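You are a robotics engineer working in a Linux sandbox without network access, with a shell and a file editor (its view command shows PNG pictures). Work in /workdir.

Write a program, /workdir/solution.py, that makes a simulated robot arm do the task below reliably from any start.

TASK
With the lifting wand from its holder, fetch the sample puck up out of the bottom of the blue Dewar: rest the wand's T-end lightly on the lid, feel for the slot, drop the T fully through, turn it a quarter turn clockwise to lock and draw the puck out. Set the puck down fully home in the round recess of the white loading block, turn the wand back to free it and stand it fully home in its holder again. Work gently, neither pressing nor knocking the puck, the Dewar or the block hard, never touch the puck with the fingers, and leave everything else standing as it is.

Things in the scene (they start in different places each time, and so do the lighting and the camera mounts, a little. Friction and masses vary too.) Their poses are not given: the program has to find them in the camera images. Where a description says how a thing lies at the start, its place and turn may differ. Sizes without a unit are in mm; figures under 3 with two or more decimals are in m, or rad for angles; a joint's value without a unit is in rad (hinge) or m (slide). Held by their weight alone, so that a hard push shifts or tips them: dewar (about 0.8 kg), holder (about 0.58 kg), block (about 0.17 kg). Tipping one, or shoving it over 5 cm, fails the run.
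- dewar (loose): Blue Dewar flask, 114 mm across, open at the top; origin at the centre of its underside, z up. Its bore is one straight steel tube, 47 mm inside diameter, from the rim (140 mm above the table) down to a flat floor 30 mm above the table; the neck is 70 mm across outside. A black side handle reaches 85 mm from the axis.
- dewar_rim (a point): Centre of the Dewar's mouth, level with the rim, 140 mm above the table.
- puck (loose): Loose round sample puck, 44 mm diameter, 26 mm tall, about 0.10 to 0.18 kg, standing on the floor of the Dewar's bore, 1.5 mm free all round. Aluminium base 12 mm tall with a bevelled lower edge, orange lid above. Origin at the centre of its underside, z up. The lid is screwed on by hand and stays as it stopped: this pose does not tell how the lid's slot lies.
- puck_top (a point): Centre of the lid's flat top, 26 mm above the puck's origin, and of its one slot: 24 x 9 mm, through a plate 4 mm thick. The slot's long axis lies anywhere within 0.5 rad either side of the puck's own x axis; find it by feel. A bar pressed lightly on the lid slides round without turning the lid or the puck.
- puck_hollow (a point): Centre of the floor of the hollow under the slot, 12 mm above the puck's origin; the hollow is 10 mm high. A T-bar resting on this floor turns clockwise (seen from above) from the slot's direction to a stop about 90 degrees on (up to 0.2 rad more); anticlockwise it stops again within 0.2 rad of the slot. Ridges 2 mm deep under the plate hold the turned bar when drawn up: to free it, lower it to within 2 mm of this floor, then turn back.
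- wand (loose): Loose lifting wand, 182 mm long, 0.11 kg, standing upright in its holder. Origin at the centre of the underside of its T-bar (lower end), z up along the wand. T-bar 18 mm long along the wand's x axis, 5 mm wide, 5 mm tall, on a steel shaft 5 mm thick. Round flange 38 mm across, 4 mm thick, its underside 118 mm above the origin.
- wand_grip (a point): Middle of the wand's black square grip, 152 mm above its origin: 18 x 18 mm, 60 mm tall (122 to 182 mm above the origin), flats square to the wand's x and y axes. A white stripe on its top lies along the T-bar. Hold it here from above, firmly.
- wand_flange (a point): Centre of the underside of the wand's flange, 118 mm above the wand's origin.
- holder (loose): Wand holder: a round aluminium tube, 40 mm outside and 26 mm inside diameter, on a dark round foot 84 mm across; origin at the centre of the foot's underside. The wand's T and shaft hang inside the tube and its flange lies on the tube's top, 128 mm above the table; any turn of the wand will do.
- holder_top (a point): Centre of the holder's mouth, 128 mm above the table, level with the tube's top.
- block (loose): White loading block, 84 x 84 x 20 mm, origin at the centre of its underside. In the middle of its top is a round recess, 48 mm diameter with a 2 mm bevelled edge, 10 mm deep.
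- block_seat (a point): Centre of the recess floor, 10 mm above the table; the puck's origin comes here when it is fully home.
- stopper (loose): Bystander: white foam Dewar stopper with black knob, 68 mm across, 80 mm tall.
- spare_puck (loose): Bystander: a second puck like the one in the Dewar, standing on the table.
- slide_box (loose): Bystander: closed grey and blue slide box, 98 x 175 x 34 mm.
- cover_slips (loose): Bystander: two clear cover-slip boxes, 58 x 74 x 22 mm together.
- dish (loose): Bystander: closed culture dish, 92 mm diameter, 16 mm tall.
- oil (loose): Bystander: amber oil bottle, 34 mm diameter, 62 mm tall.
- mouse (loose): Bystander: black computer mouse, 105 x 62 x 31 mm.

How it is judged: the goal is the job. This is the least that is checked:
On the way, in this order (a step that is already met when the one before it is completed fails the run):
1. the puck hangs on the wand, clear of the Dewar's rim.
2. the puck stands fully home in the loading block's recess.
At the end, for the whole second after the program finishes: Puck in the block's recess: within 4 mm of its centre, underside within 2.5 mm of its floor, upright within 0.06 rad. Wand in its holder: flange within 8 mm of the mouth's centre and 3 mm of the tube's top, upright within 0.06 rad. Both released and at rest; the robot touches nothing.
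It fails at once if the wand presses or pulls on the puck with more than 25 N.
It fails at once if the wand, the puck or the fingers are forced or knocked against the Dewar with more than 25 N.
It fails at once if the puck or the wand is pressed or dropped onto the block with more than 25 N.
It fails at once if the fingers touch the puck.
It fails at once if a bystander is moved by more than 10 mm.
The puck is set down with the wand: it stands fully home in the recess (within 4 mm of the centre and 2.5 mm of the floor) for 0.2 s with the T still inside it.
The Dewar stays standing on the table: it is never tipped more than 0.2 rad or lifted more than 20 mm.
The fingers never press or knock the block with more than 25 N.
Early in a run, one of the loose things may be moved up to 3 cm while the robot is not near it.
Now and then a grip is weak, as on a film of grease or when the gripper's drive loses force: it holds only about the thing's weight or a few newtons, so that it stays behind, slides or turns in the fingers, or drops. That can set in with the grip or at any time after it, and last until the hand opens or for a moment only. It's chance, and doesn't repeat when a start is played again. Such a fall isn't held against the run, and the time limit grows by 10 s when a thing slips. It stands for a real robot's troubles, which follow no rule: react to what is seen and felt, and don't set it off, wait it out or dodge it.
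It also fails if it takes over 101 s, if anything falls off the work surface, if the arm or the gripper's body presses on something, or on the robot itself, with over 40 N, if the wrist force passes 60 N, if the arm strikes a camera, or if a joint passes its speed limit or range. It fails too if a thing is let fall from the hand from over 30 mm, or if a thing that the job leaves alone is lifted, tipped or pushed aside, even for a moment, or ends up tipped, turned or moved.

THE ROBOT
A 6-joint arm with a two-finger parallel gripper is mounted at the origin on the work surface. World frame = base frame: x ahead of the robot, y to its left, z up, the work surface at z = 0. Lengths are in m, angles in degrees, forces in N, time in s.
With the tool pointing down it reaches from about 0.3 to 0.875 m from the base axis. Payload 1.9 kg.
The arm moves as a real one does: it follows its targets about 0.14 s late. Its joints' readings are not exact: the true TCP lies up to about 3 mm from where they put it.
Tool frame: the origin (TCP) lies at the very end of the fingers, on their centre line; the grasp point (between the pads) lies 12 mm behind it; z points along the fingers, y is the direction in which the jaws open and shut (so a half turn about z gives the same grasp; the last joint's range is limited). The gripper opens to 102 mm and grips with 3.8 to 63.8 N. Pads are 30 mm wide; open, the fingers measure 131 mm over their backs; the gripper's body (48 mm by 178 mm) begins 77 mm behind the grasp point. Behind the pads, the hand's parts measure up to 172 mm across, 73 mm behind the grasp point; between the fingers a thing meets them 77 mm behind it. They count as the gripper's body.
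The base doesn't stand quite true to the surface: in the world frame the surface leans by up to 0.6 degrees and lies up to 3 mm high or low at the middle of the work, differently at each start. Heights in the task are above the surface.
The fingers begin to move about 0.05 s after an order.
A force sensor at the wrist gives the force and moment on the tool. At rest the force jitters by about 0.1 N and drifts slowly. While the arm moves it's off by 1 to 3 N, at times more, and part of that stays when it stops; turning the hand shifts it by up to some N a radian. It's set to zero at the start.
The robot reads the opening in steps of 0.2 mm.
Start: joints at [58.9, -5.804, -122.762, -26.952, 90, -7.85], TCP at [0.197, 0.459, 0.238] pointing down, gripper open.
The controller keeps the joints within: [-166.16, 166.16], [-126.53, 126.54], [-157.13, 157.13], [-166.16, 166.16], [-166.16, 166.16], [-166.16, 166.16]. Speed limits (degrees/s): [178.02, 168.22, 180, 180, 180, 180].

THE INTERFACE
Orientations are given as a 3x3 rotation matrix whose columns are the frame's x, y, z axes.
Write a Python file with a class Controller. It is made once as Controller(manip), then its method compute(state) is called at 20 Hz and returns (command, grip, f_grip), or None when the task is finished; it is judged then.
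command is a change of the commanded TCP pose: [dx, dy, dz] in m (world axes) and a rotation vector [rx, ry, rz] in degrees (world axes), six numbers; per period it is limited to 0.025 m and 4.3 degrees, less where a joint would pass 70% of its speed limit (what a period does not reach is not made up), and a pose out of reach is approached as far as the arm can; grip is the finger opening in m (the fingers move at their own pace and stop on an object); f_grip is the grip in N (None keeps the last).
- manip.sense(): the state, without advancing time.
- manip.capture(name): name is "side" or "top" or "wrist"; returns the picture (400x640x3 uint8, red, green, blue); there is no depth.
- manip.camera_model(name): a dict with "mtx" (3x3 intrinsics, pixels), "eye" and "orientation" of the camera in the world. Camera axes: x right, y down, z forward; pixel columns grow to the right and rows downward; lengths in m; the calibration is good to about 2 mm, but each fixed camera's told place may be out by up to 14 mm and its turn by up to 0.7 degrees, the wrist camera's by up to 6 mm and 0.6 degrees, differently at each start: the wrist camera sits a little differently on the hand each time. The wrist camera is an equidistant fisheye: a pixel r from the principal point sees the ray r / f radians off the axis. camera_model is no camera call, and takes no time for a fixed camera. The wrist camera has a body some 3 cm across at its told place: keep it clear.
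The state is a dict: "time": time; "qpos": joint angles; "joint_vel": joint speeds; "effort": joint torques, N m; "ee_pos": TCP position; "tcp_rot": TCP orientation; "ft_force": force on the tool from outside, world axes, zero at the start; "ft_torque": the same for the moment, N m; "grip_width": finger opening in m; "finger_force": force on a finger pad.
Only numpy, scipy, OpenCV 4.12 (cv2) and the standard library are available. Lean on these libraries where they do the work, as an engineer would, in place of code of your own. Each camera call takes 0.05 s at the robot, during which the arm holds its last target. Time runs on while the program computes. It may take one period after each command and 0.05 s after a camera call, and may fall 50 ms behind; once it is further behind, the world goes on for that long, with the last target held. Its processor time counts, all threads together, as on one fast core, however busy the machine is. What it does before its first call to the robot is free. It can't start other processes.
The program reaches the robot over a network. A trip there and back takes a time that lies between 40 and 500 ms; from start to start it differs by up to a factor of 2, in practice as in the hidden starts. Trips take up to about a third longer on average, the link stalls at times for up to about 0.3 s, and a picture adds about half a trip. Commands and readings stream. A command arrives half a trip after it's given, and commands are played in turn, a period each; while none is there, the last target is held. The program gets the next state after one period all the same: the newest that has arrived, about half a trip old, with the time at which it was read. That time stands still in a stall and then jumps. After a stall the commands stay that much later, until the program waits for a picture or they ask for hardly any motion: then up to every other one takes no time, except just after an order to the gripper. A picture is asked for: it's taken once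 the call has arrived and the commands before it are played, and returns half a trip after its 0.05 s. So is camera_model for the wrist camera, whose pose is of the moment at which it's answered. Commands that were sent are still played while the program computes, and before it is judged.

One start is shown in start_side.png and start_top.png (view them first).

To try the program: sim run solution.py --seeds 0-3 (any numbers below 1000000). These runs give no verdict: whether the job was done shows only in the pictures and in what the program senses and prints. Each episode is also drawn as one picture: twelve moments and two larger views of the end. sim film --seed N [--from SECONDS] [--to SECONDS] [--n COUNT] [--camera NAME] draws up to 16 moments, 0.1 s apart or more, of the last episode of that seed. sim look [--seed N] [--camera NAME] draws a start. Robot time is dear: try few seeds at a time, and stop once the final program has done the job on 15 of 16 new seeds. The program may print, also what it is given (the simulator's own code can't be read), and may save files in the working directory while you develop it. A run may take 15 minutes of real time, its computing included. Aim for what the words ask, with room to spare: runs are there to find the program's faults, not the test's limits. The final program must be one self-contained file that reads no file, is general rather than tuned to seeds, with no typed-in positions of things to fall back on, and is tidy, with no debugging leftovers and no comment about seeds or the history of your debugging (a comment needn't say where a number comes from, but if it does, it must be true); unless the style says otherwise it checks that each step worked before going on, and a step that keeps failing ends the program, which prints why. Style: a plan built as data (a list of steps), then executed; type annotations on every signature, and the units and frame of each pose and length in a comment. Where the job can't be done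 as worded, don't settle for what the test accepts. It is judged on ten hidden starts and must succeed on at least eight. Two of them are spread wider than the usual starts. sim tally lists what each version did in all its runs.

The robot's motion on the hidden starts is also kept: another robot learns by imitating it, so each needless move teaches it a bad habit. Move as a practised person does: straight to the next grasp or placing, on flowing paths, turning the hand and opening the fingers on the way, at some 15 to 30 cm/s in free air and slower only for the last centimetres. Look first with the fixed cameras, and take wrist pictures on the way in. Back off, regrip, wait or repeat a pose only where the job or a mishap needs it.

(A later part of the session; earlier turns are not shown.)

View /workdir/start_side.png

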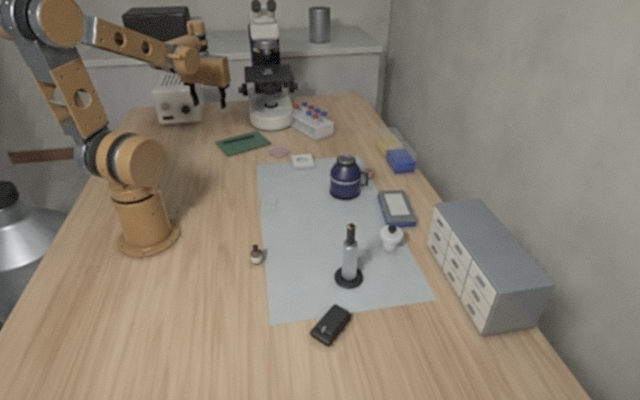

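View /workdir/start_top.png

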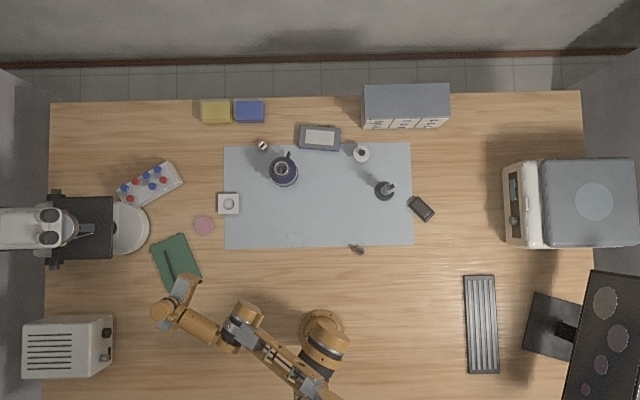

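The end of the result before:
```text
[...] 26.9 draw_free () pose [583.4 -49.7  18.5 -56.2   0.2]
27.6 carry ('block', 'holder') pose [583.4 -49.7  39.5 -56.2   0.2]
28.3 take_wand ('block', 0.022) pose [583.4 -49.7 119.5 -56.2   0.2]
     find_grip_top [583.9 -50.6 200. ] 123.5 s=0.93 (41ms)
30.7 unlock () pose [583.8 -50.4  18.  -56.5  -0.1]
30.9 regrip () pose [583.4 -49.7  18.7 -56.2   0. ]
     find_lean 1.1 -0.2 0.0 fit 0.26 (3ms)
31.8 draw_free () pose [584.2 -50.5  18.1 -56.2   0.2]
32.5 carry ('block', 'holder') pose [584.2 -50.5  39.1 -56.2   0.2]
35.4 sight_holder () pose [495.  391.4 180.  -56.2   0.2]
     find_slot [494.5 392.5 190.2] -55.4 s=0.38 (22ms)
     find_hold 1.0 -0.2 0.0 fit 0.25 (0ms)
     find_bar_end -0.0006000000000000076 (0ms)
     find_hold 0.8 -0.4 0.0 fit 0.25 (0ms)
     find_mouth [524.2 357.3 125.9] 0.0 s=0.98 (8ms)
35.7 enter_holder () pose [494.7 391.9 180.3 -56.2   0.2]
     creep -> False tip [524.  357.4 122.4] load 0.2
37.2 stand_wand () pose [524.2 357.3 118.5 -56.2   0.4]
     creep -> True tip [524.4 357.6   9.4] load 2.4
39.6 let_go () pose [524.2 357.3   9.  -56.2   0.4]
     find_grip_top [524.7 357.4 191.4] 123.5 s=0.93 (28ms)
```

```bash
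cd /workdir && wc -l solution.py && sed -n 1,480p solution.py
```

```bash
cd /workdir && sed -n '480,$p' solution.py
```

```text
1080 solution.py
"""Fetch the sample puck out of the Dewar with the lifting wand and seat it in the loading block.

Lengths are in m, angles in degrees, forces in N and times in s, in the world frame, unless a
comment says otherwise. The hand is steered by the "tip": the centre of the underside of the
wand's T-bar as it is held (or, with an empty hand, as it would be held). A pose is
[x, y, z, yaw, pitch]: the tip's place, the heading of the tool's x axis (anticlockwise seen from
above) and the hand's tilt from straight down, about the tool's y axis.
"""
from collections import Counter
from dataclasses import dataclass, replace
from typing import Any, Callable, Generator, NamedTuple, Optional, Sequence

import cv2
import numpy as np
from scipy.ndimage import map_coordinates
from scipy.optimize import least_squares
from scipy.spatial.transform import Rotation

Array = np.ndarray
Outline = tuple[Array, Array]  # points and unit tangents; the brighter side is on the left
Action = Generator[None, None, Any]  # yields once per control period

# The things: heights above the surface and sizes, m.
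RIM_Z = 0.140
LID_Z = 0.056  # top of the puck standing in the Dewar
HOLLOW_DEPTH = 0.014  # from the top of the lid to the floor of its hollow
HANG = 0.005  # how far the T-bar rises off that floor before it carries the puck
BLOCK_Z = 0.020
SEATED_TIP_Z = 0.022  # tip on the hollow's floor, with the puck home in the block
MOUTH_Z = 0.128
STOWED_TIP_Z = 0.010  # tip of the wand standing in its holder
SLOT_SIZE = (0.024, 0.009)
BAR_LENGTH = 0.018
BLOCK_SIDE = 0.084
GRIP_SIDE = 0.018
FLANGE_AT, GRIP_AT, TOP_AT = 0.122, 0.152, 0.182  # along the wand from its tip

# The robot.
PERIOD = 0.05
GRASP_POINT = np.array([0.0, 0.0, -0.012])  # tool frame
FOCAL_GAIN = 1.015  # the wrist camera's measured focal length over its told one
ARM_OFFSET = 0.069  # of the hand to the left of the plane in which the first joint points
WRIST_RANGE = 158.0  # how far the last joint is turned from its middle at most
INNER_RADIUS = 0.37  # paths are bowed to stay this far from the base axis
# Edges of the open hand that the wrist camera sees: end points in the tool frame, mm.
HAND_EDGES = 1e-3 * np.array([
    [15.7, -63.3, -70.0, 15.6, -65.7, -49.2], [15.4, -66.2, -49.6, 15.5, -57.7, -25.5],
    [15.3, -59.2, -25.4, 15.0, -59.5, -0.5], [14.9, -58.3, 0.0, 14.8, -53.4, 0.0],
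    [13.0, -50.6, 0.0, -13.0, -50.6, 0.0], [-13.7, -50.5, 0.1, -13.1, -50.1, -24.8],
    [-13.9, 51.2, -24.7, -14.8, 51.8, -0.2], [14.9, 55.6, 0.0, 14.4, 60.2, 0.0],
    [14.5, 59.3, 0.1, 15.0, 58.9, -25.0], [15.2, 58.3, -27.5, 14.8, 66.9, -50.4],
    [15.3, 65.4, -48.6, 15.5, 62.9, -68.6], [24.35, -45.0, -96.95, 24.27, -15.0, -96.76],
    [24.27, -15.0, -96.76, 24.13, 15.0, -96.57], [24.13, 15.0, -96.57, 24.01, 45.0, -96.38],
]).reshape(-1, 2, 3)

# The way of working.
FREE_SPEED, BORE_SPEED, CREEP_SPEED = 0.28, 0.16, 0.004  # m/s
TURN_SPEED, FEEL_SPEED = 72.0, 28.0  # degrees/s
RAMP = 0.4  # time taken to reach full speed
CARRY_Z = 0.180  # tip height at which a hanging puck clears everything
LOOK_ABOVE = 0.120  # tip of the empty hand above the wand's tip while looking for it
# The hand looks at a thing from this far short of it along the tool's x axis: nothing in the
# hand then hides the thing, and the T-bar is seen against the plain table.
LOOK_BACK = {"wand": 0.030, "dewar": 0.058, "block": 0.025, "holder": 0.045}
SEARCH = 0.075  # how far from its expected place a thing is looked for
JAWS_WIDE, JAWS_OPEN, JAWS_LOOSE = 0.102, 0.060, 0.028
GRIP_FORCE = 60.0
STIFFNESS = 5000.0  # N/m, of the arm pressing down
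REST_FORCE = 2.5  # with which the T-bar rests on the lid
BUMP_FORCE = 9.0  # vertical force that ends a free move
LAND_TURN = 25.0  # the T-bar lands this far anticlockwise of where the slot was seen
LOCK_TURN = 102.0  # from the slot to the furthest that the stop may lie
MAX_TRIES = 3

ORIGIN = np.zeros(3)
UP = np.array([0.0, 0.0, 1.0])


# ---------------------------------------------------------------- geometry

def heading(angle: float) -> Array:
    """Horizontal unit vector."""
    return np.array([np.cos(np.radians(angle)), np.sin(np.radians(angle)), 0.0])


def bearing(point: Array) -> float:
    return float(np.degrees(np.arctan2(point[1], point[0])))


def neutral_yaw(point: Array) -> float:
    """The yaw at which the last joint is in the middle of its range, with the hand over `point`."""
    return bearing(point) - float(np.degrees(np.arcsin(ARM_OFFSET / np.linalg.norm(point[:2]))))


def wrap(angle: float, period: float) -> float:
    return (angle + period / 2) % period - period / 2


def at_height(point: Array, z: float) -> Array:
    return np.array([point[0], point[1], z])


def tool_axes(yaw: float, pitch: float) -> Array:
    return Rotation.from_euler("ZXY", [yaw, 180.0, pitch], degrees=True).as_matrix()


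class Stroke(NamedTuple):
    """A change of pose at a speed that rises and falls smoothly. Overlapping strokes make a path."""
    change: Array
    duration: float
    ramp: float
    begin: float = 0.0

    @staticmethod
    def of(change: Array, speed: float) -> "Stroke":
        cruise = max(np.linalg.norm(change[:3]) / speed, np.abs(change[3:]).max() / TURN_SPEED)
        ramp = float(np.clip(np.sqrt(cruise * RAMP), PERIOD, RAMP))
        return Stroke(change, max(cruise, ramp) + ramp, ramp)

    def share(self, time: float) -> float:
        """How much of the stroke is done at `time`."""
        def run(t: float) -> float:
            t = max(t, 0.0)
            if t > self.ramp:
                return t - self.ramp / 2
            return (t - self.ramp / np.pi * np.sin(np.pi * t / self.ramp)) / 2
        cruise = self.duration - self.ramp
        return (run(time - self.begin) - run(time - self.begin - cruise)) / cruise

    def time_to(self, height: float) -> float:
        """How long the stroke takes to rise or fall by `height`."""
        times = np.linspace(0, self.duration, 40)
        done = [self.share(self.begin + t) * abs(self.change[2]) for t in times]
        return float(np.interp(height, done, times)) if height > 0 else 0.0


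def edges(ends: Array, count: int) -> Outline:
    """`count` points on each straight edge, kept away from the corners."""
    along = ends[:, 1:] - ends[:, :1]
    points = ends[:, :1] + along * np.linspace(0.2, 0.8, count)[:, None]
    tangents = np.repeat(along / np.linalg.norm(along, axis=2, keepdims=True), count, axis=1)
    return points.reshape(-1, 3), tangents.reshape(-1, 3)


def circle(centre: Array, radius: float, bright: bool = False) -> Outline:
    """Horizontal circle that is darker, or if `bright` brighter, than its surroundings."""
    a = np.linspace(0, 2 * np.pi, 48, endpoint=False)
    tangents = np.c_[np.sin(a), -np.cos(a), 0 * a]
    return centre + radius * np.c_[np.cos(a), np.sin(a), 0 * a], -tangents if bright else tangents


def rectangle(centre: Array, size: Sequence[float], angle: float, bright: bool = False) -> Outline:
    """Horizontal rectangle whose first side lies along the heading `angle`."""
    u, v = heading(angle) * size[0] / 2, heading(angle + 90) * size[1] / 2
    corners = centre + np.array([u + v, u - v, -u - v, v - u])
    points, tangents = edges(np.stack([corners, np.roll(corners, -1, axis=0)], axis=1), 10)
    return points, -tangents if bright else tangents


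def ring(inner: float, outer: float) -> Outline:
    """Bright horizontal ring about the origin."""
    a, b = circle(ORIGIN, inner), circle(ORIGIN, outer, bright=True)
    return np.vstack([a[0], b[0]]), np.vstack([a[1], b[1]])


def search_path(centre: Array, yaw: float) -> list[tuple[Array, float]]:
    """Places (x and y) and yaws, one a period: to and fro along the T-bar, then a widening spiral."""
    to_and_fro = [0.0035 * np.sin(a) * heading(yaw) for a in np.linspace(0, 2 * np.pi, 50)]
    spiral = [0.005 * u * heading(yaw + 1080 * u) for u in np.sqrt(np.linspace(0, 1, 110))]
    return [(centre + offset[:2], yaw) for offset in to_and_fro + spiral]


# ---------------------------------------------------------------- pictures

class Found(NamedTuple):
    place: Array
    angle: float
    score: float  # 0 to 1: how well the picture agrees


class Hold(NamedTuple):
    """How the wand sits in the fingers. The fields may be arrays of candidates."""
    slide: Any = 0.0  # out of the hand, along the wand
    tilt: Any = 0.0  # about the tool's y axis
    shift: Any = 0.0  # of its axis from the grasp point, along the tool's x axis

    def point(self, x: Any, y: Any, height: float) -> Array:
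        """Tool-frame place of a point on the wand, given from its tip; x is along the T-bar."""
        down, t = GRIP_AT + self.slide - height, np.radians(self.tilt)
        parts = (self.shift + x * np.cos(t) + down * np.sin(t), y, down * np.cos(t) - x * np.sin(t))
        return GRASP_POINT + np.stack(np.broadcast_arrays(*parts), axis=-1)

    def tip(self) -> Array:
        return self.point(0.0, 0.0, 0.0)


@dataclass(frozen=True)
class View:
    """A picture, and the pose of its camera in the frame in which things are measured."""
    colour: Array  # red, green, blue, smoothed
    grey: Array
    mtx: Array  # pixels
    eye: Array
    axes: Array
    fisheye: bool

    @staticmethod
    def of(picture: Array, mtx: Array, eye: Array, axes: Array, fisheye: bool) -> "View":
        colour = cv2.GaussianBlur(picture.astype(np.float32), (0, 0), 0.8 if fisheye else 0.5)
        return View(colour, cv2.transform(colour, np.full((1, 3), 1 / 3)), mtx, eye, axes, fisheye)

    def project(self, points: Array) -> Array:
        """Pixels (column, row) at which points appear."""
        c = (points - self.eye) @ self.axes
        r = np.hypot(c[..., 0], c[..., 1]) + 1e-12
        scale = FOCAL_GAIN * np.arctan2(r, c[..., 2]) / r if self.fisheye else 1 / c[..., 2]
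        return self.mtx[:2, 2] + self.mtx[0, 0] * scale[..., None] * c[..., :2]

    def sample(self, points: Array, layer: Optional[Array] = None) -> Array:
        """Log brightness of a 2-d array of points, in the grey picture or in `layer`."""
        pixels = self.project(points).astype(np.float32)
        source = self.grey if layer is None else layer
        return np.log(8 + cv2.remap(source, pixels, None, cv2.INTER_LINEAR,
                                    borderMode=cv2.BORDER_REPLICATE))


def grid(centre: Array, cells: int, cell: float) -> Array:
    """Horizontal square of points, `cells` to each side of the centre."""
    steps = np.arange(-cells, cells + 1) * cell
    x, y = np.meshgrid(steps, steps, indexing="ij")
    return centre + np.stack([x, y, 0 * x], axis=-1)


def match(view: View, centre: Array, cells: int, cell: float, shapes: Sequence[Outline],
          faint: float) -> Array:
    """How well each shape's edges fit at each point of a grid; `faint` is a weak edge's slope."""
    pad = int(max(np.abs(points).max() for points, _ in shapes) / cell) + 2
    plane = view.sample(grid(centre, cells + pad, cell))
    slope = np.dstack([cv2.Sobel(plane, -1, 0, 1), cv2.Sobel(plane, -1, 1, 0)]) / 8
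    slope /= np.sqrt(np.sum(slope ** 2, axis=2, keepdims=True) + faint ** 2)
    scores = []
    for points, tangents in shapes:
        kernel = np.zeros((2 * pad + 1, 2 * pad + 1, 2), np.float32)
        i, j = (np.rint(points[:, :2] / cell).astype(int) + pad).T
        np.add.at(kernel, (i, j), np.c_[-tangents[:, 1], tangents[:, 0]] / len(points))
        scores.append(cv2.matchTemplate(slope, kernel, cv2.TM_CCORR))
    return np.array(scores)


def scan(view: View, centre: Array, reach: float, cell: float, shape: Callable[[float], Outline],
         angles: Sequence[float] = (0.0,), faint: float = 0.03) -> Found:
    """Best place and turn of a flat shape within `reach` of `centre`, at the centre's height."""
    cells = round(reach / cell)
    scores = match(view, centre, cells, cell, [shape(a) for a in angles], faint)
    k, i, j = np.unravel_index(scores.argmax(), scores.shape)
    place = centre + cell * np.array([i - cells, j - cells, 0])
    return Found(place, float(angles[k]), float(scores[k, i, j]))


def fit(view: View, model: Callable[[Array], Outline], guess: Array, spread: Sequence[float],
        reaches: Sequence[int] = (3, 2)) -> tuple[Array, float]:
    """Snap an outline to the picture's edges, searching `reaches` pixels in successive rounds.

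    Returns the model's parameters and the share of the outline that lies on an edge.
    """
    shift = np.zeros(len(guess))  # in units of `spread`
    for reach in reaches:
        points, tangents = model(guess + shift * spread)
        pixels = view.project(points)
        along = view.project(points + 1e-4 * tangents) - pixels
        normals = np.c_[along[:, 1], -along[:, 0]] / np.linalg.norm(along, axis=1, keepdims=True)
        steps = np.arange(-reach - 1, reach + 1.01, 0.5)
        probes = pixels[:, None] + normals[:, None] * steps[:, None]
        levels = map_coordinates(view.grey, probes[..., ::-1].transpose(2, 0, 1), order=1,
                                 mode="nearest")
        rise = levels[:, 2:] - levels[:, :-2]
        best = rise[:, 1:-1].argmax(axis=1) + 1
        a, b, c = (rise[np.arange(len(best)), best + k] for k in (-1, 0, 1))
        offset = steps[best + 1] + np.clip((a - c) / np.minimum(a - 2 * b + c, -1e-6), -2, 2) / 4
        targets, seen = pixels + normals * offset[:, None], b > 1.5

        def misfit(s: Array) -> Array:
            gaps = np.sum((view.project(model(guess + s * spread)[0]) - targets) * normals, axis=1)
            return np.r_[seen * gaps, 0.3 * s]

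        result = least_squares(misfit, shift, loss="soft_l1" if reach > 3 else "cauchy",
                               f_scale=0.4, ftol=1e-3)
        shift = result.x
    return guess + shift * spread, float(np.mean(seen & (np.abs(result.fun[:len(seen)]) < 0.7)))


def survey_table(view: View) -> dict[str, list[Array]]:
    """Likely places of the Dewar, the block and the holder in the top picture, best first."""
    centre, cells, cell = np.array([0.5, 0.0, 0.0]), 160, 0.004  # covers the reach ahead

    def edge(z: float, shapes: Sequence[Outline], faint: float) -> Array:
        return match(view, centre + z * UP, cells, cell, shapes, faint).max(axis=0)

    def mean(z: float, width: float, layer: Optional[Array] = None) -> Array:
        size = round(width / cell) | 1
        return cv2.blur(view.sample(grid(centre + z * UP, cells, cell), layer), (size, size))

    _, green, blue = cv2.split(view.colour)
    squares = [rectangle(ORIGIN, (BLOCK_SIDE,) * 2, a, bright=True) for a in range(0, 90, 9)]
    foot = mean(0.0, 0.068)
    scores = {
        "dewar": edge(0.06, [circle(ORIGIN, 0.057)], 0.05) + edge(RIM_Z, [ring(0.020, 0.031)], 0.05)
        + 3 * np.clip(mean(0.08, 0.08, blue) - mean(0.08, 0.08, green), 0, 0.15),
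        "block": edge(BLOCK_Z, squares, 0.02) + 0.6 * edge(BLOCK_Z, [circle(ORIGIN, 0.026)], 0.02),
        "holder": edge(0.005, [circle(ORIGIN, 0.042)], 0.05)
        + 0.5 * edge(0.03, [circle(ORIGIN, 0.020, bright=True)], 0.05)
        + 0.5 * np.minimum(mean(0.0, 0.16) - foot, 0.2)
        + 0.7 * np.minimum(mean(0.07, 0.028) - foot, 0.1),
    }
    points = grid(centre, cells, cell)
    radius = np.linalg.norm(points, axis=2)
    free = (radius > 0.3) & (radius < 0.86) & (points[..., 0] > 0.15)
    places: dict[str, list[Array]] = {name: [] for name in scores}
    for _ in range(2):
        for name, score in scores.items():
            best = points[np.unravel_index(np.where(free, score, -np.inf).argmax(), score.shape)]
            places[name].append(best)
            free &= np.linalg.norm(points - best, axis=2) > 0.07
    return places


def calibrate_mount(view: View) -> tuple[Array, Array, float]:
    """The wrist camera's true place and axes on the hand, from a tool-frame view of the hand."""
    points, tangents = edges(HAND_EDGES, 6)

    def model(x: Array) -> Outline:
        turn = Rotation.from_rotvec(x[3:], degrees=True).as_matrix()
        return (points - view.eye - x[:3]) @ turn + view.eye, tangents @ turn

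    x, score = fit(view, model, np.zeros(6), [0.003] * 3 + [0.3] * 3, (22, 10, 4, 2))
    return view.eye + x[:3], Rotation.from_rotvec(x[3:], degrees=True).as_matrix() @ view.axes, score


def find_foot(view: View, near: Array) -> Found:
    """The holder's foot."""
    return scan(view, at_height(near, 0.006), SEARCH, 0.002, lambda _: circle(ORIGIN, 0.042))


def find_mouth(view: View, near: Array) -> Found:
    """The mouth of the empty holder, at the height of `near`."""
    rough = scan(view, near, 0.008, 0.001, lambda _: ring(0.013, 0.020))
    x, score = fit(view, lambda x: circle(at_height(x, near[2]), x[2]),
                   np.r_[rough.place[:2], 0.013], [0.002, 0.002, 0.0005])
    return Found(at_height(x, near[2]), 0.0, score)


def find_grip_top(view: View, near: Array, reach: float) -> Found:
    """The top of the wand's grip, at the height of `near`; its angle is that of the T-bar."""
    rough = scan(view, near, reach, 0.0007, lambda a: rectangle(ORIGIN, (0.0172,) * 2, a),
                 range(0, 90, 6))
    x, _ = fit(view, lambda x: rectangle(at_height(x, near[2]), (x[3], x[3]), x[2]),
               np.r_[rough.place[:2], rough.angle, 0.0172], [0.003, 0.003, 5, 0.001], (2, 2))
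    centre = at_height(x, near[2])

    def stripe(angle: float) -> float:
        """How much the middle of one side of the top outshines the rest of that side."""
        out = np.linspace(0.007, 0.0095, 6)[:, None, None] * heading(angle)
        across = np.array([-0.004, 0.0, 0.004])[:, None] * heading(angle + 90)
        levels = view.sample(centre + out + across)
        return float(np.max(levels[:, 1] - np.maximum(levels[:, 0], levels[:, 2])))

    angle = max((x[2], x[2] + 90), key=lambda a: stripe(a) + stripe(a + 180))
    return Found(centre, float(angle), rough.score)


def find_rim(view: View, near: Array, reach: float, side: Array = ORIGIN) -> Found:
    """The Dewar's bright steel rim, at the height of `near`; only its half towards `side`, if given."""
    points, tangents = ring(0.0232, 0.0278)
    shown = points @ side > -0.004
    rough = scan(view, near, reach, 0.0015, lambda _: (points[shown], tangents[shown]))
    return scan(view, rough.place, 0.002, 0.0004, lambda _: (points[shown], tangents[shown]), faint=0.015)


def find_slot(view: View, near: Array, reach: float, angles: Sequence[float]) -> Found:
    """The slot in the puck's lid, at the height of `near`; it looks a little smaller than it is."""
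    size = np.array(SLOT_SIZE) - 0.0016
    view = replace(view, grey=cv2.morphologyEx(view.grey, cv2.MORPH_OPEN, np.ones((5, 5))))  # no glints
    rough = scan(view, near, reach, 0.0007, lambda a: rectangle(ORIGIN, size, a), angles, 0.04)
    x, _ = fit(view, lambda x: rectangle(at_height(x, near[2]), x[3:], x[2]),
               np.r_[rough.place[:2], rough.angle, size], [0.003, 0.003, 5, 0.0005, 0.0005], (2, 2))
    return Found(at_height(x, near[2]), float(x[2]), rough.score)


def orange_share(view: View, centre: Array) -> float:
    """How much of a puck-sized patch about `centre` has the colour of the puck's lid."""
    red, green, blue = (view.sample(grid(centre, 24, 0.001), layer) for layer in cv2.split(view.colour))
    return float(np.mean((red - green > 0.24) & (green - blue > 0.1)))


def find_block(view: View, near: Array, reach: float) -> Found:
    """The centre of the block's top, at the height of `near`."""
    def square(centre: Array, angle: float, side: float = BLOCK_SIDE - 0.001) -> Outline:
        return rectangle(centre, (side, side), angle, bright=True)

    rough = scan(view, near, reach, 0.002, lambda a: square(ORIGIN, a), range(0, 90, 4), 0.015)
    x, score = fit(view, lambda x: square(at_height(x, near[2]), x[2], x[3]),
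                   np.r_[rough.place[:2], rough.angle, BLOCK_SIDE - 0.001], [0.003, 0.003, 5, 0.001])
    return Found(at_height(x, near[2]), float(x[2]), score)


def top_fit(view: View, holds: Hold) -> Array:
    """How well each of a column of holds puts the white stripe's end where a tool-frame view has it."""
    def level(x: float, y: Sequence[float], height: float) -> Array:
        return np.exp(view.sample(holds.point(x, np.array(y), height))).mean(axis=1)

    side, middle = GRIP_SIDE / 2, (-0.0007, 0.0, 0.0007)
    inside = level(side, middle, TOP_AT)
    end = level(side - 0.0008, middle, TOP_AT) - level(side - 0.0017, middle, TOP_AT)
    below = inside - level(side, middle, TOP_AT - 0.006)
    beside = inside - level(side - 0.0006, (-0.004, 0.004), TOP_AT)
    return np.maximum(end, 0.0) / (inside + 60) * np.prod(np.clip([below, beside], 0.0, 12.0) / 12.0, axis=0)


def flange_fit(view: View, holds: Hold) -> Array:
    """The same for the flange's edge, which is mostly darker than what lies behind it."""
    arc = np.radians(np.linspace(-50, 50, 16))
    inside, outside = (view.sample(holds.point(r * np.cos(arc), r * np.sin(arc), FLANGE_AT))
                       for r in (0.0177, 0.0193))
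    rise = np.tanh((outside - inside) / 0.3)
    return np.maximum(rise, -0.5 * rise).mean(axis=1)


def find_hold(view: View, known: Hold, allowed: float, tip: Optional[Array]) -> Hold:
    """How the wand sits in the hand now, in a tool-frame view.

    The stripe alone gives the slide. If that has changed by more than `allowed`, the tilt is
    measured too: by where the `tip` (tool frame) is known to be, or else by the flange.
    """
    slides = np.arange(-0.020, 0.036, 0.00025)
    fits = top_fit(view, known._replace(slide=slides[:, None]))
    if fits.max() < 0.06:
        return known
    slide = float(slides[fits.argmax()])
    if abs(slide - known.slide) <= allowed:
        return known._replace(slide=slide)
    tilts = known.tilt + np.arange(-30, 31) * 0.5
    slide, tilt = (g.reshape(-1, 1) for g in np.meshgrid(slides[::2], tilts))
    fits = top_fit(view, Hold(slide, tilt, known.shift)).reshape(len(tilts), -1)
    holds = Hold(slides[::2][fits.argmax(axis=1), None], tilts[:, None], known.shift)
    scores = 2 * fits.max(axis=1) + flange_fit(view, holds) - 0.02 * np.abs(tilts - known.tilt)
    if tip is not None:
        scores -= np.abs(holds.tip()[:, 0, 0] - tip[0]) / 0.004
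    best = scores.argmax()
    return Hold(float(holds.slide[best, 0]), float(tilts[best]), known.shift)


def find_bar_end(view: View, hold: Hold) -> Optional[float]:
    """How far the T-bar's end lies beyond where `hold` puts it, in a tool-frame view.

    None unless the bar stands out against a plain background.
    """
    step, gap = 0.0002, 10
    offsets = np.arange(-0.006, 0.006, step)
    points = hold.point(BAR_LENGTH / 2 + offsets, np.array([[-0.005], [0.0], [0.005]]), 0.004)
    left, bar, right = np.dstack([np.exp(view.sample(points, layer)) for layer in cv2.split(view.colour)])
    background = (left + right) / 2
    bar, background = (np.linalg.norm(c[gap:] - c[:-gap], axis=1) for c in (bar - background, background))
    best = int(bar.argmax())
    clear = bar[best] > max(14.0, 1.5 * background[max(best - gap, 0):best + gap].max()) and 0 < best < len(bar) - 1
    return float(offsets[best] + gap * step / 2) if clear else None


def find_lean(view: View, tip: Array) -> Hold:
    """The hold on a wand that stands on its `tip` (tool frame), in a tool-frame view."""
    tilts = np.arange(-8, 8, 0.05)[:, None]
    reach = tip - GRASP_POINT
    lengths = reach[2] / np.cos(np.radians(tilts))
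    holds = Hold(lengths - GRIP_AT, tilts, reach[0] - lengths * np.sin(np.radians(tilts)))
    best = top_fit(view, holds).argmax()
    return Hold(*(float(field[best, 0]) for field in holds))


# ---------------------------------------------------------------- the plan

class Setback(Exception):
```

```text
class Setback(Exception):
    """A step did not work; `resume` overrides the step from which the plan goes on."""

    def __init__(self, reason: str, resume: Optional[str] = None) -> None:
        super().__init__(reason)
        self.resume = resume


class WandLost(Setback):
    """The wand has left the fingers."""


class Step(NamedTuple):
    name: str
    action: str  # a method of the controller
    args: tuple = ()
    retry: Optional[str] = None  # step to go back to after a setback; by default this one
    # Where a lost wand will stand (thing, tip height) and the step that follows its regrasp.
    rescue: Optional[tuple[str, float, str]] = None


IN_HOLDER = ("holder", STOWED_TIP_Z, "carry the wand to the Dewar")
ON_LID = ("dewar", LID_Z, "carry the wand to the Dewar")
LOCKED_IN_DEWAR = ("dewar", LID_Z - HOLLOW_DEPTH, "lock")
LOCKED_IN_BLOCK = ("block", SEATED_TIP_Z, "seat the puck")
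FREE_IN_BLOCK = ("block", SEATED_TIP_Z, "unlock")
BACK_IN_HOLDER = ("holder", STOWED_TIP_Z, "stand the wand in its holder")

PLAN = [
    Step("survey", "survey"),
    Step("take the wand", "take_wand", ("holder", STOWED_TIP_Z), rescue=IN_HOLDER),
    Step("carry the wand to the Dewar", "carry", ("holder", "dewar"), rescue=IN_HOLDER),
    Step("sight the Dewar", "sight_dewar", (), "carry the wand to the Dewar"),
    Step("rest on the lid", "rest_on_lid", (), "carry the wand to the Dewar", ON_LID),
    Step("feel for the slot", "feel_for_slot", (), "carry the wand to the Dewar", ON_LID),
    Step("drop through", "drop_through", (), "carry the wand to the Dewar", ON_LID),
    Step("lock", "lock", rescue=LOCKED_IN_DEWAR),
    Step("carry the puck to the block", "carry", ("dewar", "block"), rescue=LOCKED_IN_DEWAR),
    Step("sight the block", "sight_block", (), "carry the puck to the block"),
    Step("seat the puck", "seat_puck", (), "carry the puck to the block", LOCKED_IN_BLOCK),
    Step("unlock", "unlock", rescue=FREE_IN_BLOCK),
    Step("draw the wand free", "draw_free", (), "seat the puck", FREE_IN_BLOCK),
    Step("carry the wand to its holder", "carry", ("block", "holder"), rescue=FREE_IN_BLOCK),
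    Step("sight the holder", "sight_holder", (), "carry the wand to its holder"),
    Step("enter the holder", "enter_holder", (), "carry the wand to its holder", BACK_IN_HOLDER),
    Step("stand the wand in its holder", "stand_wand", (), "carry the wand to its holder",
         BACK_IN_HOLDER),
    Step("let go", "let_go", rescue=BACK_IN_HOLDER),
]


class Controller:
    def __init__(self, manip: Any) -> None:
        self.manip = manip
        self.state: dict[str, Any] = {}
        self.job = self.run(PLAN)
        self.pose = np.zeros(5)  # commanded
        self.sag = np.zeros(3)  # measured minus commanded place at rest
        self.jaws = JAWS_WIDE
        self.hold = Hold()
        self.holding = False
        self.hold_seen = False  # the hold has been measured since the jaws closed
        self.weak = False  # the grip has slipped or lost force since the jaws closed
        self.unloaded = 0.0  # vertical force reading with the wand touching nothing
        self.mount = (np.zeros(3), np.eye(3))  # wrist camera's place and axes, tool frame
        self.mtx = np.eye(3)
        self.places: dict[str, Array] = {}  # each thing's axis, at the height of the surface there
        self.felt: dict[str, Array] = {}  # points of the surface whose height is known by touch
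        self.grasped_at: Optional[Array] = None  # the tip when the jaws last closed
        self.spares: dict[str, Array] = {}  # the top camera's second choices
        self.slot = Found(ORIGIN, 0.0, 0.0)  # its angle is the yaw that lines up the T-bar
        self.puck_offset = np.zeros(3)  # hanging puck's centre from the tip, tool frame

    def compute(self, state: dict[str, Any]) -> Optional[tuple[Array, float, float]]:
        if not self.state:
            place, axes = state["ee_pos"], state["tcp_rot"]
            self.pose = np.r_[place + axes @ self.hold.tip(), bearing(axes[:, 0]), 0.0]
        else:
            place, axes = self.commanded_tcp()
        self.state = state
        try:
            next(self.job)
        except StopIteration:
            return None
        new_place, new_axes = self.commanded_tcp()
        turn = Rotation.from_matrix(new_axes @ axes.T).as_rotvec(degrees=True)
        return np.r_[new_place - place, turn], self.jaws, GRIP_FORCE

    def run(self, plan: Sequence[Step]) -> Action:
        """Execute the plan, going back after a setback and stopping if a step keeps failing."""
        names = [step.name for step in plan]
        failures: Counter[str] = Counter()
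        index, rescuing = 0, False
        while index < len(plan):
            step = plan[index]
            try:
                if rescuing:
                    thing, tip_z, resume = step.rescue
                    yield from self.take_wand(thing, tip_z)
                    index, rescuing = names.index(resume), False
                else:
                    yield from getattr(self, step.action)(*step.args)
                    index += 1
            except Setback as setback:
                print(f"{self.state['time']:.1f} s, {step.name}: {setback}")
                failures[step.name] += 1
                rescuing = rescuing or isinstance(setback, WandLost)
                if failures[step.name] >= MAX_TRIES or (rescuing and step.rescue is None):
                    print(f"Stopping: could not {step.name}, because {setback}.")
                    return
                if not rescuing:
                    index = names.index(setback.resume or step.retry or step.name)
        print(f"Done at {self.state['time']:.1f} s.")

    # ------------------------------------------------------------ sensing

    def commanded_tcp(self) -> tuple[Array, Array]:
        axes = tool_axes(*self.pose[3:])
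        return self.pose[:3] - self.sag - axes @ self.hold.tip(), axes

    def tip(self) -> Array:
        """The tip's measured place."""
        return self.state["ee_pos"] + self.state["tcp_rot"] @ self.hold.tip()

    def load(self) -> float:
        """Upward force on the wand."""
        return float(self.state["ft_force"][2] - self.unloaded)

    def set_hold(self, hold: Hold) -> None:
        """Change where the tip is taken to be, without moving the hand."""
        self.pose[:3] += tool_axes(*self.pose[3:]) @ (hold.tip() - self.hold.tip())
        self.hold = hold

    def photograph(self) -> View:
        """A wrist picture, in the world frame."""
        picture = self.manip.capture("wrist")
        self.state = self.manip.sense()
        place, axes = self.state["ee_pos"], self.state["tcp_rot"]
        return View.of(picture, self.mtx, place + axes @ self.mount[0], axes @ self.mount[1], True)

    def in_hand(self, view: View) -> View:
        return replace(view, eye=self.mount[0], axes=self.mount[1])

    def to_tool(self, point: Array) -> Array:
        return self.state["tcp_rot"].T @ (point - self.state["ee_pos"])

    def track_wand(self, view: View, tip: Optional[Array] = None) -> None:
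        """See whether the wand has moved in the fingers; `tip` is where its tip is known to be."""
        allowed = 0.0025 if self.hold_seen else 0.008
        hold = find_hold(self.in_hand(view), self.hold, allowed, None if tip is None else self.to_tool(tip))
        moved = abs(hold.slide - self.hold.slide) > allowed or hold.tilt != self.hold.tilt
        if moved:
            print(f"{self.state['time']:.1f} s: the wand has slipped in the fingers")
        if moved or not self.hold_seen:
            self.set_hold(hold)
        self.weak, self.hold_seen = self.weak or moved, True

    def sight_tip(self, view: View) -> None:
        """Track the wand while its T-bar is in plain sight, which also shows a slight lean."""
        self.track_wand(view)
        offset = find_bar_end(self.in_hand(view), self.hold)
        if offset is not None:
            leaning = self.hold._replace(tilt=self.hold.tilt + np.degrees(offset / GRIP_AT))
            self.set_hold(find_hold(self.in_hand(view), leaning, np.inf, None))

    def surface(self, point: Array) -> Array:
        """The point of the surface under `point`, from a plane through the heights felt so far."""
        def terms(p: Array) -> Array:
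            return np.array([0.003, 0.006 * (p[0] - 0.55), 0.006 * p[1]])  # likely height and slopes
        felt = np.array(list(self.felt.values())).reshape(-1, 3)
        a = np.array([terms(p) for p in felt]).reshape(-1, 3)
        weights = np.linalg.solve(a.T @ a + 0.001 ** 2 * np.eye(3), a.T @ felt[:, 2])
        return at_height(point, terms(point) @ weights)

    def look(self) -> Action:
        """Let the hand come to rest in free air and return a wrist view."""
        for _ in range(MAX_TRIES):
            yield from self.wait(0.2)
            view = self.photograph()
            if np.abs(self.state["joint_vel"]).max() < 3.0:  # degrees/s
                break
        shortfall = self.tip() - self.pose[:3]
        if np.linalg.norm(shortfall) > 0.006:  # the arm has not followed some command in full
            self.sag, self.pose[:3] = self.sag + shortfall, self.tip()
        self.unloaded = self.state["ft_force"][2]
        return view

    def hanging_puck(self, view: View, reach: float) -> tuple[Found, bool]:
        """The best slot within `reach` of where a hanging puck has it, and whether orange lies round it."""
        lid = self.tip() + (HOLLOW_DEPTH - HANG) * UP
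        slot = find_slot(view, lid, reach, self.pose[3] + np.arange(0, 120, 7.5))
        return slot, orange_share(view, slot.place) > 0.02

    # ------------------------------------------------------------ moving

    def tick(self) -> Action:
        """One period, watching the grip."""
        yield
        if not self.holding:
            return
        if self.state["grip_width"] < GRIP_SIDE - 0.005:
            self.holding = False
            raise WandLost("the wand has left the fingers")
        if self.state["finger_force"] < 0.8 * GRIP_FORCE and not self.weak:
            print(f"{self.state['time']:.1f} s: the grip has lost force")
            self.weak = True

    def wait(self, duration: float) -> Action:
        for _ in range(round(duration / PERIOD)):
            yield from self.tick()

    def upright(self, tip: Array, yaw: Optional[float] = None) -> Array:
        """The pose that holds the wand upright with its tip at `tip`."""
        return np.r_[tip, self.pose[3] if yaw is None else yaw, -self.hold.tilt]

    def nearest_yaw(self, angle: float, place: Array, clockwise: float, anticlockwise: float) -> float:
        """The nearest yaw along the line `angle` that leaves the wrist room to turn at `place`."""
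        def cost(yaw: float) -> float:
            turn = yaw - neutral_yaw(place)
            excess = max(0.0, turn + anticlockwise - WRIST_RANGE, clockwise - turn - WRIST_RANGE)
            return 100 * excess + abs(yaw - self.pose[3])
        return min((wrap(angle, 180) + 180 * k for k in (-1, 0, 1)), key=cost)

    def split(self, goal: Array, vertical_speed: float) -> tuple[Stroke, Stroke, Stroke]:
        """The way to the pose `goal` as a vertical stroke, a horizontal one and a turn."""
        change = goal - self.pose
        return (Stroke.of(change * [0, 0, 1, 0, 0], vertical_speed),
                Stroke.of(change * [1, 1, 0, 0, 0], FREE_SPEED), Stroke.of(change * [0, 0, 0, 1, 1], FREE_SPEED))

    def move(self, *strokes: Stroke, halt: Callable[[], bool] = lambda: False) -> Action:
        """Follow overlapping strokes as one path, keeping off the base; returns False if halted."""
        start = self.pose.copy()
        inner = min(INNER_RADIUS, *(np.linalg.norm(p[:2]) for p in (start, start + sum(s.change for s in strokes))))
        most = BUMP_FORCE + max(self.load(), 0.0)
        for time in np.arange(PERIOD, max(s.begin + s.duration for s in strokes) + PERIOD, PERIOD):
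            if halt():
                return False
            self.pose = start + sum(s.share(time) * s.change for s in strokes)
            self.pose[:2] *= max(1.0, inner / np.linalg.norm(self.pose[:2]))
            yield from self.tick()
            force = self.load()
            if not -BUMP_FORCE < force < most:
                self.pose[2] = self.tip()[2] + np.sign(force) * 0.004
                yield from self.wait(0.4)
                raise Setback(f"the hand met a force of {force:.0f} N")
        return True

    def go(self, goal: Array, speed: float) -> Action:
        """Straight to the pose `goal`."""
        yield from self.move(Stroke.of(goal - self.pose, speed))

    def ascend(self, goal: Array, clear: float, speed: float, halt: Callable[[], bool] = lambda: False) -> Action:
        """Up and over to the pose `goal`, going straight up until the tip is at the height `clear`."""
        rise, across, turn = self.split(goal, speed)
        begin = rise.time_to(clear - self.pose[2])
        duration = max(across.duration, turn.duration)
        together = [s._replace(begin=begin, duration=duration, ramp=min(RAMP, duration / 2)) for s in (across, turn)]
        if begin == 0 and duration > rise.duration:
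            rise = together[0]._replace(change=rise.change)
        return (yield from self.move(rise, *together, halt=halt))

    def descend(self, goal: Array, entry: float) -> Action:
        """Over and down to the pose `goal`, going straight down once the tip is at the height `entry`."""
        fall, across, turn = self.split(goal, BORE_SPEED)
        begin = max(0.0, across.duration - fall.time_to(self.pose[2] - entry), turn.duration - fall.duration)
        yield from self.move(fall._replace(begin=begin), across, turn)

    def creep(self, expected: float, lowest: float, threshold: float) -> Action:
        """Lower the tip gently, as far as `lowest`; returns whether it came to rest on something.

        The speed falls as the tip nears the height `expected`, and the command is never far ahead
        of the arm, so that a slow link does not harden the touch.
        """
        aim, last, recoil = self.pose[:2].copy(), self.state, 0.0008
        while self.pose[2] > lowest:
            speed = CREEP_SPEED + 1.4 * np.clip(self.pose[2] - expected - 0.0015, 0.0, 0.008)
            far_ahead = self.tip()[2] - self.pose[2] > 0.0012 + 0.4 * speed
            self.pose[2] -= PERIOD * speed * (0.3 if far_ahead else 1.0)
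            yield from self.tick()
            elapsed = self.state["time"] - last["time"]
            if elapsed <= 0:
                continue
            steady = np.linalg.norm(self.state["ee_pos"] - last["ee_pos"]) < 0.02 * elapsed
            last = self.state
            if self.load() > (threshold if steady else threshold + 3.0):
                self.pose[2] += recoil + min(self.load(), 5.0) / STIFFNESS + 0.3 * (speed - CREEP_SPEED)
                recoil /= 2
                yield from self.wait(0.25)
                if self.load() > 0.7 * threshold:
< truncated lines 290-319 >
...f, height: float, margin: float, threshold: float) -> Action:
        """Creep until the tip rests within `margin` of `height`; returns a wrist view taken there."""
        touched = yield from self.creep(height, height - margin - 0.002, threshold)
        view = self.photograph()
        self.track_wand(view, self.tip())
        error = self.tip()[2] - height
        if abs(error) > margin or not (touched or self.weak):
            raise Setback(f"the wand found no rest at the right height ({1e3 * error:+.0f} mm)")
        return view

    def close_jaws(self) -> Action:
        self.jaws = 0.0
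        for _ in range(25):
            yield
            if self.state["finger_force"] > 0.8 * GRIP_FORCE:
                break
        if abs(self.state["grip_width"] - GRIP_SIDE) > 0.0025:
            raise WandLost("the jaws did not close on the flats of the grip")
        self.holding, self.hold_seen, self.weak = True, False, False
        self.grasped_at = self.tip()

    def open_jaws(self, width: float) -> Action:
        self.holding, self.jaws = False, width
        for _ in range(30):
            yield
            if self.state["grip_width"] > JAWS_LOOSE - 0.003:
                return
        raise Setback("the jaws did not open")

    def regrip(self) -> Action:
        """Take a fresh hold of the wand while it stands upright, caged between the fingers."""
        tip = self.tip()
        yield from self.open_jaws(JAWS_LOOSE)
        self.set_hold(Hold())
        yield from self.go(self.upright(tip), BORE_SPEED)
        yield from self.wait(0.1)
        yield from self.close_jaws()
        self.set_hold(find_lean(self.in_hand(self.photograph()), self.to_tool(tip)))
        self.hold_seen = True
        yield from self.go(self.upright(self.pose[:3]), BORE_SPEED)

    # ------------------------------------------------------------ the steps

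    def survey(self) -> Action:
        """Find the things with the top camera and measure how the wrist camera is mounted."""
        self.unloaded = self.state["ft_force"][2]
        model = self.manip.camera_model("top")
        top = View.of(self.manip.capture("top"), model["mtx"], model["eye"], model["orientation"], False)
        picture, model = self.manip.capture("wrist"), self.manip.camera_model("wrist")
        place, axes = self.manip.sense()["ee_pos"], self.manip.sense()["tcp_rot"]
        self.mtx = model["mtx"]
        eye, turn, score = calibrate_mount(View.of(
            picture, self.mtx, axes.T @ (model["eye"] - place), axes.T @ model["orientation"], True))
        if score < 0.6:
            yield
            raise Setback("the hand's outline is not seen")
        self.mount = (eye, turn)
        for name, (best, spare) in survey_table(top).items():
            self.places[name], self.spares[name] = best, spare

    def not_seen(self, thing: str) -> Setback:
        """Switch to the top camera's other choice for a thing that is not where it was expected."""
        self.places[thing], self.spares[thing] = self.spares[thing], self.places[thing]
        return Setback(f"the {thing} is not seen")

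    def take_wand(self, thing: str, tip_z: float) -> Action:
        """Grasp the wand that stands in `thing`, with the T-bar along the tool's x axis."""
        first = self.grasped_at is None
        self.holding, self.jaws = False, JAWS_OPEN
        self.set_hold(Hold())
        base = self.places[thing] + tip_z * UP
        yaw = bearing(base) if first else self.pose[3]
        above = self.upright(base + LOOK_ABOVE * UP - LOOK_BACK["wand"] * heading(yaw), yaw)
        yield from self.ascend(above, tip_z + TOP_AT - Hold().tip()[2] + 0.02, FREE_SPEED)
        view = yield from self.look()
        if thing == "holder":
            foot = find_foot(view, base)
            if foot.score < 0.45:
                raise self.not_seen(thing)
            error = at_height(foot.place - base, 0.0)
            self.places[thing] = at_height(foot.place, self.places[thing][2])
            if first and np.linalg.norm(error) < 0.03:  # the top camera is out by as much for the rest
                self.places["dewar"] = self.places["dewar"] + 0.8 * error
                self.places["block"] = self.places["block"] + 0.8 * error
            top = find_grip_top(view, at_height(foot.place, tip_z + TOP_AT), 0.012)
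            base = at_height(top.place, tip_z)
        else:
            top = find_grip_top(view, base + TOP_AT * UP, 0.045)
        if top.score < 0.5:
            raise Setback("the wand's grip is not seen")
        if thing == "holder":
            yaw = self.nearest_yaw(top.angle, base, 0.0, 0.0)
        else:
            yaw += wrap(top.angle - yaw, 90)
        lean = np.degrees(np.arcsin((top.place - base) @ heading(yaw) / TOP_AT))
        self.jaws = min(JAWS_OPEN + 2 * abs((top.place - base) @ heading(yaw + 90)), JAWS_WIDE)
        yield from self.descend(np.r_[base, yaw, -lean], tip_z + 0.05)
        yield from self.wait(0.1)
        yield from self.close_jaws()

    def carry(self, source: str, thing: str) -> Action:
        """Draw the wand up out of `source` and take it to where the wrist camera sees `thing` well.

        If the grip goes weak while the tip is still inside, the wand is set back and gripped anew.
        """
        place, start = self.places[thing], self.pose[:3].copy()
        yaw = LAND_TURN if thing == "dewar" else self.pose[3]
        room = LOCK_TURN if thing == "block" else 0.0
        middle = neutral_yaw(place)
        yaw = float(np.clip(yaw, middle - WRIST_RANGE + 5, middle + WRIST_RANGE - room - 5))
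        clear = RIM_Z + (0.025 if thing == "block" else 0.0)
        standing = source != "block" and start[2] < LID_Z and np.linalg.norm((start - self.places[source])[:2]) < 0.01
        for _ in range(MAX_TRIES):
            goal = self.upright(at_height(place, CARRY_Z) - LOOK_BACK[thing] * heading(yaw), yaw)
            if (yield from self.ascend(goal, clear, BORE_SPEED,
                                       lambda: standing and self.weak and self.pose[2] < MOUTH_Z - 0.01)):
                return
            if self.pose[2] > start[2] + 0.001:
                self.track_wand((yield from self.look()))
                yield from self.go(self.upright(at_height(start, min(self.pose[2], start[2] + 0.008))), BORE_SPEED)
                yield from self.touch_down(start[2], 0.008, 2.4)
            yield from self.regrip()
        raise Setback("the grip stays weak")

    def sight_dewar(self) -> Action:
        view = yield from self.look()
        self.sight_tip(view)
        if not self.felt and not self.weak:
            self.felt["holder"] = self.grasped_at - (self.hold.slide + STOWED_TIP_Z) * UP
        expected = self.surface(self.places["dewar"])
        rim = find_rim(view, expected + RIM_Z * UP, SEARCH)
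        if rim.score < 0.5:
            raise self.not_seen("dewar")
        self.places["dewar"] = rim.place - RIM_Z * UP
        lid = self.places["dewar"] + LID_Z * UP
        self.slot = find_slot(view, lid, 0.004, np.arange(0, 180, 7.5))
        if self.slot.score < 0.55:
            if np.linalg.norm(self.places["dewar"] - expected) > 0.005:
                raise Setback("the lid is hidden by the rim")
            self.slot = Found(lid, 0.0, 0.0)

    def rest_on_lid(self) -> Action:
        place = self.slot.place
        if self.slot.score:
            angle = self.nearest_yaw(self.slot.angle, place, LOCK_TURN, LAND_TURN)
            self.slot = self.slot._replace(angle=angle)
            yaw = angle + LAND_TURN
        else:
            yaw = neutral_yaw(place) + WRIST_RANGE - 15
        margin = 0.009
        yield from self.descend(self.upright(place + margin * UP, yaw), RIM_Z + 0.005)
        view = yield from self.touch_down(place[2], margin, 1.2)
        # From close by, the rim shows how far the arm's readings have strayed on the way down.
        expected = at_height(self.places["dewar"], self.tip()[2] + RIM_Z - LID_Z)
        rim = find_rim(view, expected, 0.003, heading(yaw))
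        stray = np.clip(rim.place - expected, -0.002, 0.002) if rim.score > 0.6 else ORIGIN
        self.slot = self.slot._replace(place=place + stray)

    def feel_for_slot(self) -> Action:
        """Turn the resting T-bar clockwise until it sinks in; failing that, slide it about."""
        centre, first, lid = self.slot.place[:2], self.pose[3], self.tip()[2]
        seen = self.slot.score > 0
        span = LAND_TURN + 10 if seen else 190.0
        path = [(centre, first - a) for a in np.arange(0, span, FEEL_SPEED * PERIOD)]
        if seen:
            path += [(centre, yaw) for yaw in np.linspace(first - span, self.slot.angle, 7)]
            path += search_path(centre, self.slot.angle)
        felt = yield from self.feel(path)
        if felt is None:
            raise Setback("the slot is not felt")
        felt -= 7  # the bar sinks in before it is quite in line
        angle = self.slot.angle if seen and abs(felt - self.slot.angle) < 20 else felt
        self.slot = Found(at_height(self.pose, lid), angle, 1.0)

    def drop_through(self) -> Action:
        floor = self.slot.place - HOLLOW_DEPTH * UP
        yield from self.go(self.upright(floor + 0.002 * UP, self.slot.angle), 0.025)
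        yield from self.touch_down(floor[2], 0.0025, 1.2)
        self.places["dewar"] = self.felt["dewar"] = self.tip() - (LID_Z - HOLLOW_DEPTH) * UP

    def turn_bar(self, place: Array, yaw: float) -> Action:
        """Turn the T-bar in the hollow, with its weight just off the floor."""
        goal = self.upright(at_height(place, self.pose[2] + 0.0005 + max(self.load(), 0.0) / STIFFNESS), yaw)
        yield from self.move(*self.split(goal, BORE_SPEED))
        for _ in range(15):
            if abs(wrap(bearing(self.state["tcp_rot"][:, 0]) - yaw, 360)) < 4:
                return
            yield from self.tick()
        raise Setback("the wand did not turn all the way")

    def lock(self) -> Action:
        yield from self.turn_bar(self.pose[:3], self.slot.angle - LOCK_TURN)

    def sight_block(self) -> Action:
        view = yield from self.look()
        slot, orange = self.hanging_puck(view, 0.024)
        if slot.score < (0.45 if orange else 0.8):
            raise Setback("no puck hangs on the wand", "carry the wand to the Dewar")
        self.track_wand(view, slot.place)
        self.slot = find_slot(view, self.tip() + (HOLLOW_DEPTH - HANG) * UP, 0.005, [slot.angle])
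        self.puck_offset = at_height(self.slot.place - self.tip(), 0.0)
        block = find_block(view, self.surface(self.places["block"]) + BLOCK_Z * UP, SEARCH)
        if block.score < 0.45:
            raise self.not_seen("block")
        self.places["block"] = block.place - BLOCK_Z * UP

    def seat_puck(self) -> Action:
        """Lower the puck into the recess until the T-bar rests on the floor of its hollow."""
        block = self.places["block"]
        goal, margin = block + SEATED_TIP_Z * UP - self.puck_offset, 0.014
        yield from self.descend(self.upright(at_height(goal, min(self.pose[2], goal[2] + margin))), RIM_Z + 0.02)
        view = yield from self.touch_down(goal[2], margin, 2.4)
        slot = find_slot(view, self.tip() + HOLLOW_DEPTH * UP, 0.006, self.slot.angle + np.arange(-18, 19, 6))
        self.slot = slot if slot.score > 0.5 else self.slot._replace(place=block)
        high, aside = self.tip()[2] - goal[2], np.linalg.norm((self.slot.place - block)[:2])
        if high > 0.008 or (high > 0.004 and aside > 0.003):
            raise Setback("the puck stands on the edge of the recess")
        self.places["block"] = self.felt["block"] = at_height(block, self.tip()[2] - SEATED_TIP_Z)

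    def unlock(self) -> Action:
        if self.weak:
            yield from self.regrip()
        yield from self.turn_bar(self.slot.place, self.slot.angle)
        if self.weak:
            yield from self.regrip()

    def draw_free(self) -> Action:
        """Raise the T-bar through the slot, weighing whether the puck comes along."""
        loads, floor = [], self.pose[2]
        while self.pose[2] < floor + 0.021:
            self.pose[2] += 0.03 * PERIOD
            yield from self.tick()
            loads.append(self.load())
        if np.median(loads[-4:]) < np.median(loads[2:8]) - 0.6:
            view = yield from self.look()
            lid = self.tip() + (HOLLOW_DEPTH - HANG) * UP
            stayed = at_height(self.slot.place, floor + HOLLOW_DEPTH)
            hanging, standing = (find_slot(view, p, 0.002, [self.slot.angle]).score for p in (lid, stayed))
            if hanging > standing + 0.1:
                raise Setback("the puck still hangs on the wand")

    def sight_holder(self) -> Action:
        view = yield from self.look()
        slot, orange = self.hanging_puck(view, 0.005)
        if orange and slot.score > 0.7:
            raise Setback("the puck still hangs on the wand", "carry the puck to the block")
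        self.sight_tip(view)
        foot = find_foot(view, self.places["holder"])
        if foot.score < 0.45:
            raise Setback("the holder is not seen")
        self.places["holder"] = self.surface(foot.place)
        mouth = find_mouth(view, self.places["holder"] + MOUTH_Z * UP)
        if mouth.score < 0.5:
            raise Setback("the holder's mouth is not seen")
        self.places["holder"] = mouth.place - MOUTH_Z * UP

    def enter_holder(self) -> Action:
        """Ease the T-bar into the holder's mouth, feeling for it if the bar meets the tube's top."""
        mouth = self.places["holder"] + MOUTH_Z * UP
        yield from self.descend(self.upright(mouth + 0.004 * UP), mouth[2] + 0.008)
        if (yield from self.creep(-np.inf, mouth[2] - 0.007, 1.5)):
            if (yield from self.feel(search_path(self.pose[:2].copy(), self.pose[3]))) is None:
                raise Setback("the holder's mouth is not felt")
            self.places["holder"] = at_height(self.pose, self.places["holder"][2])

    def stand_wand(self) -> Action:
        goal = self.places["holder"] + STOWED_TIP_Z * UP
        margin = 0.006
        yield from self.go(self.upright(at_height(goal, min(self.pose[2], goal[2] + margin))), BORE_SPEED)
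        if not (yield from self.creep(goal[2], goal[2] - margin - 0.002, 1.2)):
            self.track_wand(self.photograph(), self.tip())
        if abs(self.tip()[2] - goal[2]) > margin:
            raise Setback("the flange found no rest on the holder")

    def let_go(self) -> Action:
        """Open, lift the hand clear and see that the wand stays standing in the holder."""
        top = self.tip() + TOP_AT * UP
        yield from self.open_jaws(JAWS_OPEN)
        self.set_hold(Hold())
        yield from self.go(np.r_[top[:2], STOWED_TIP_Z + 0.08, self.pose[3:]], FREE_SPEED)
        found = find_grip_top((yield from self.look()), top, 0.02)
        if found.score < 0.5 or np.linalg.norm(found.place - top) > 0.008:
            raise WandLost("the wand does not stand upright in its holder")
```

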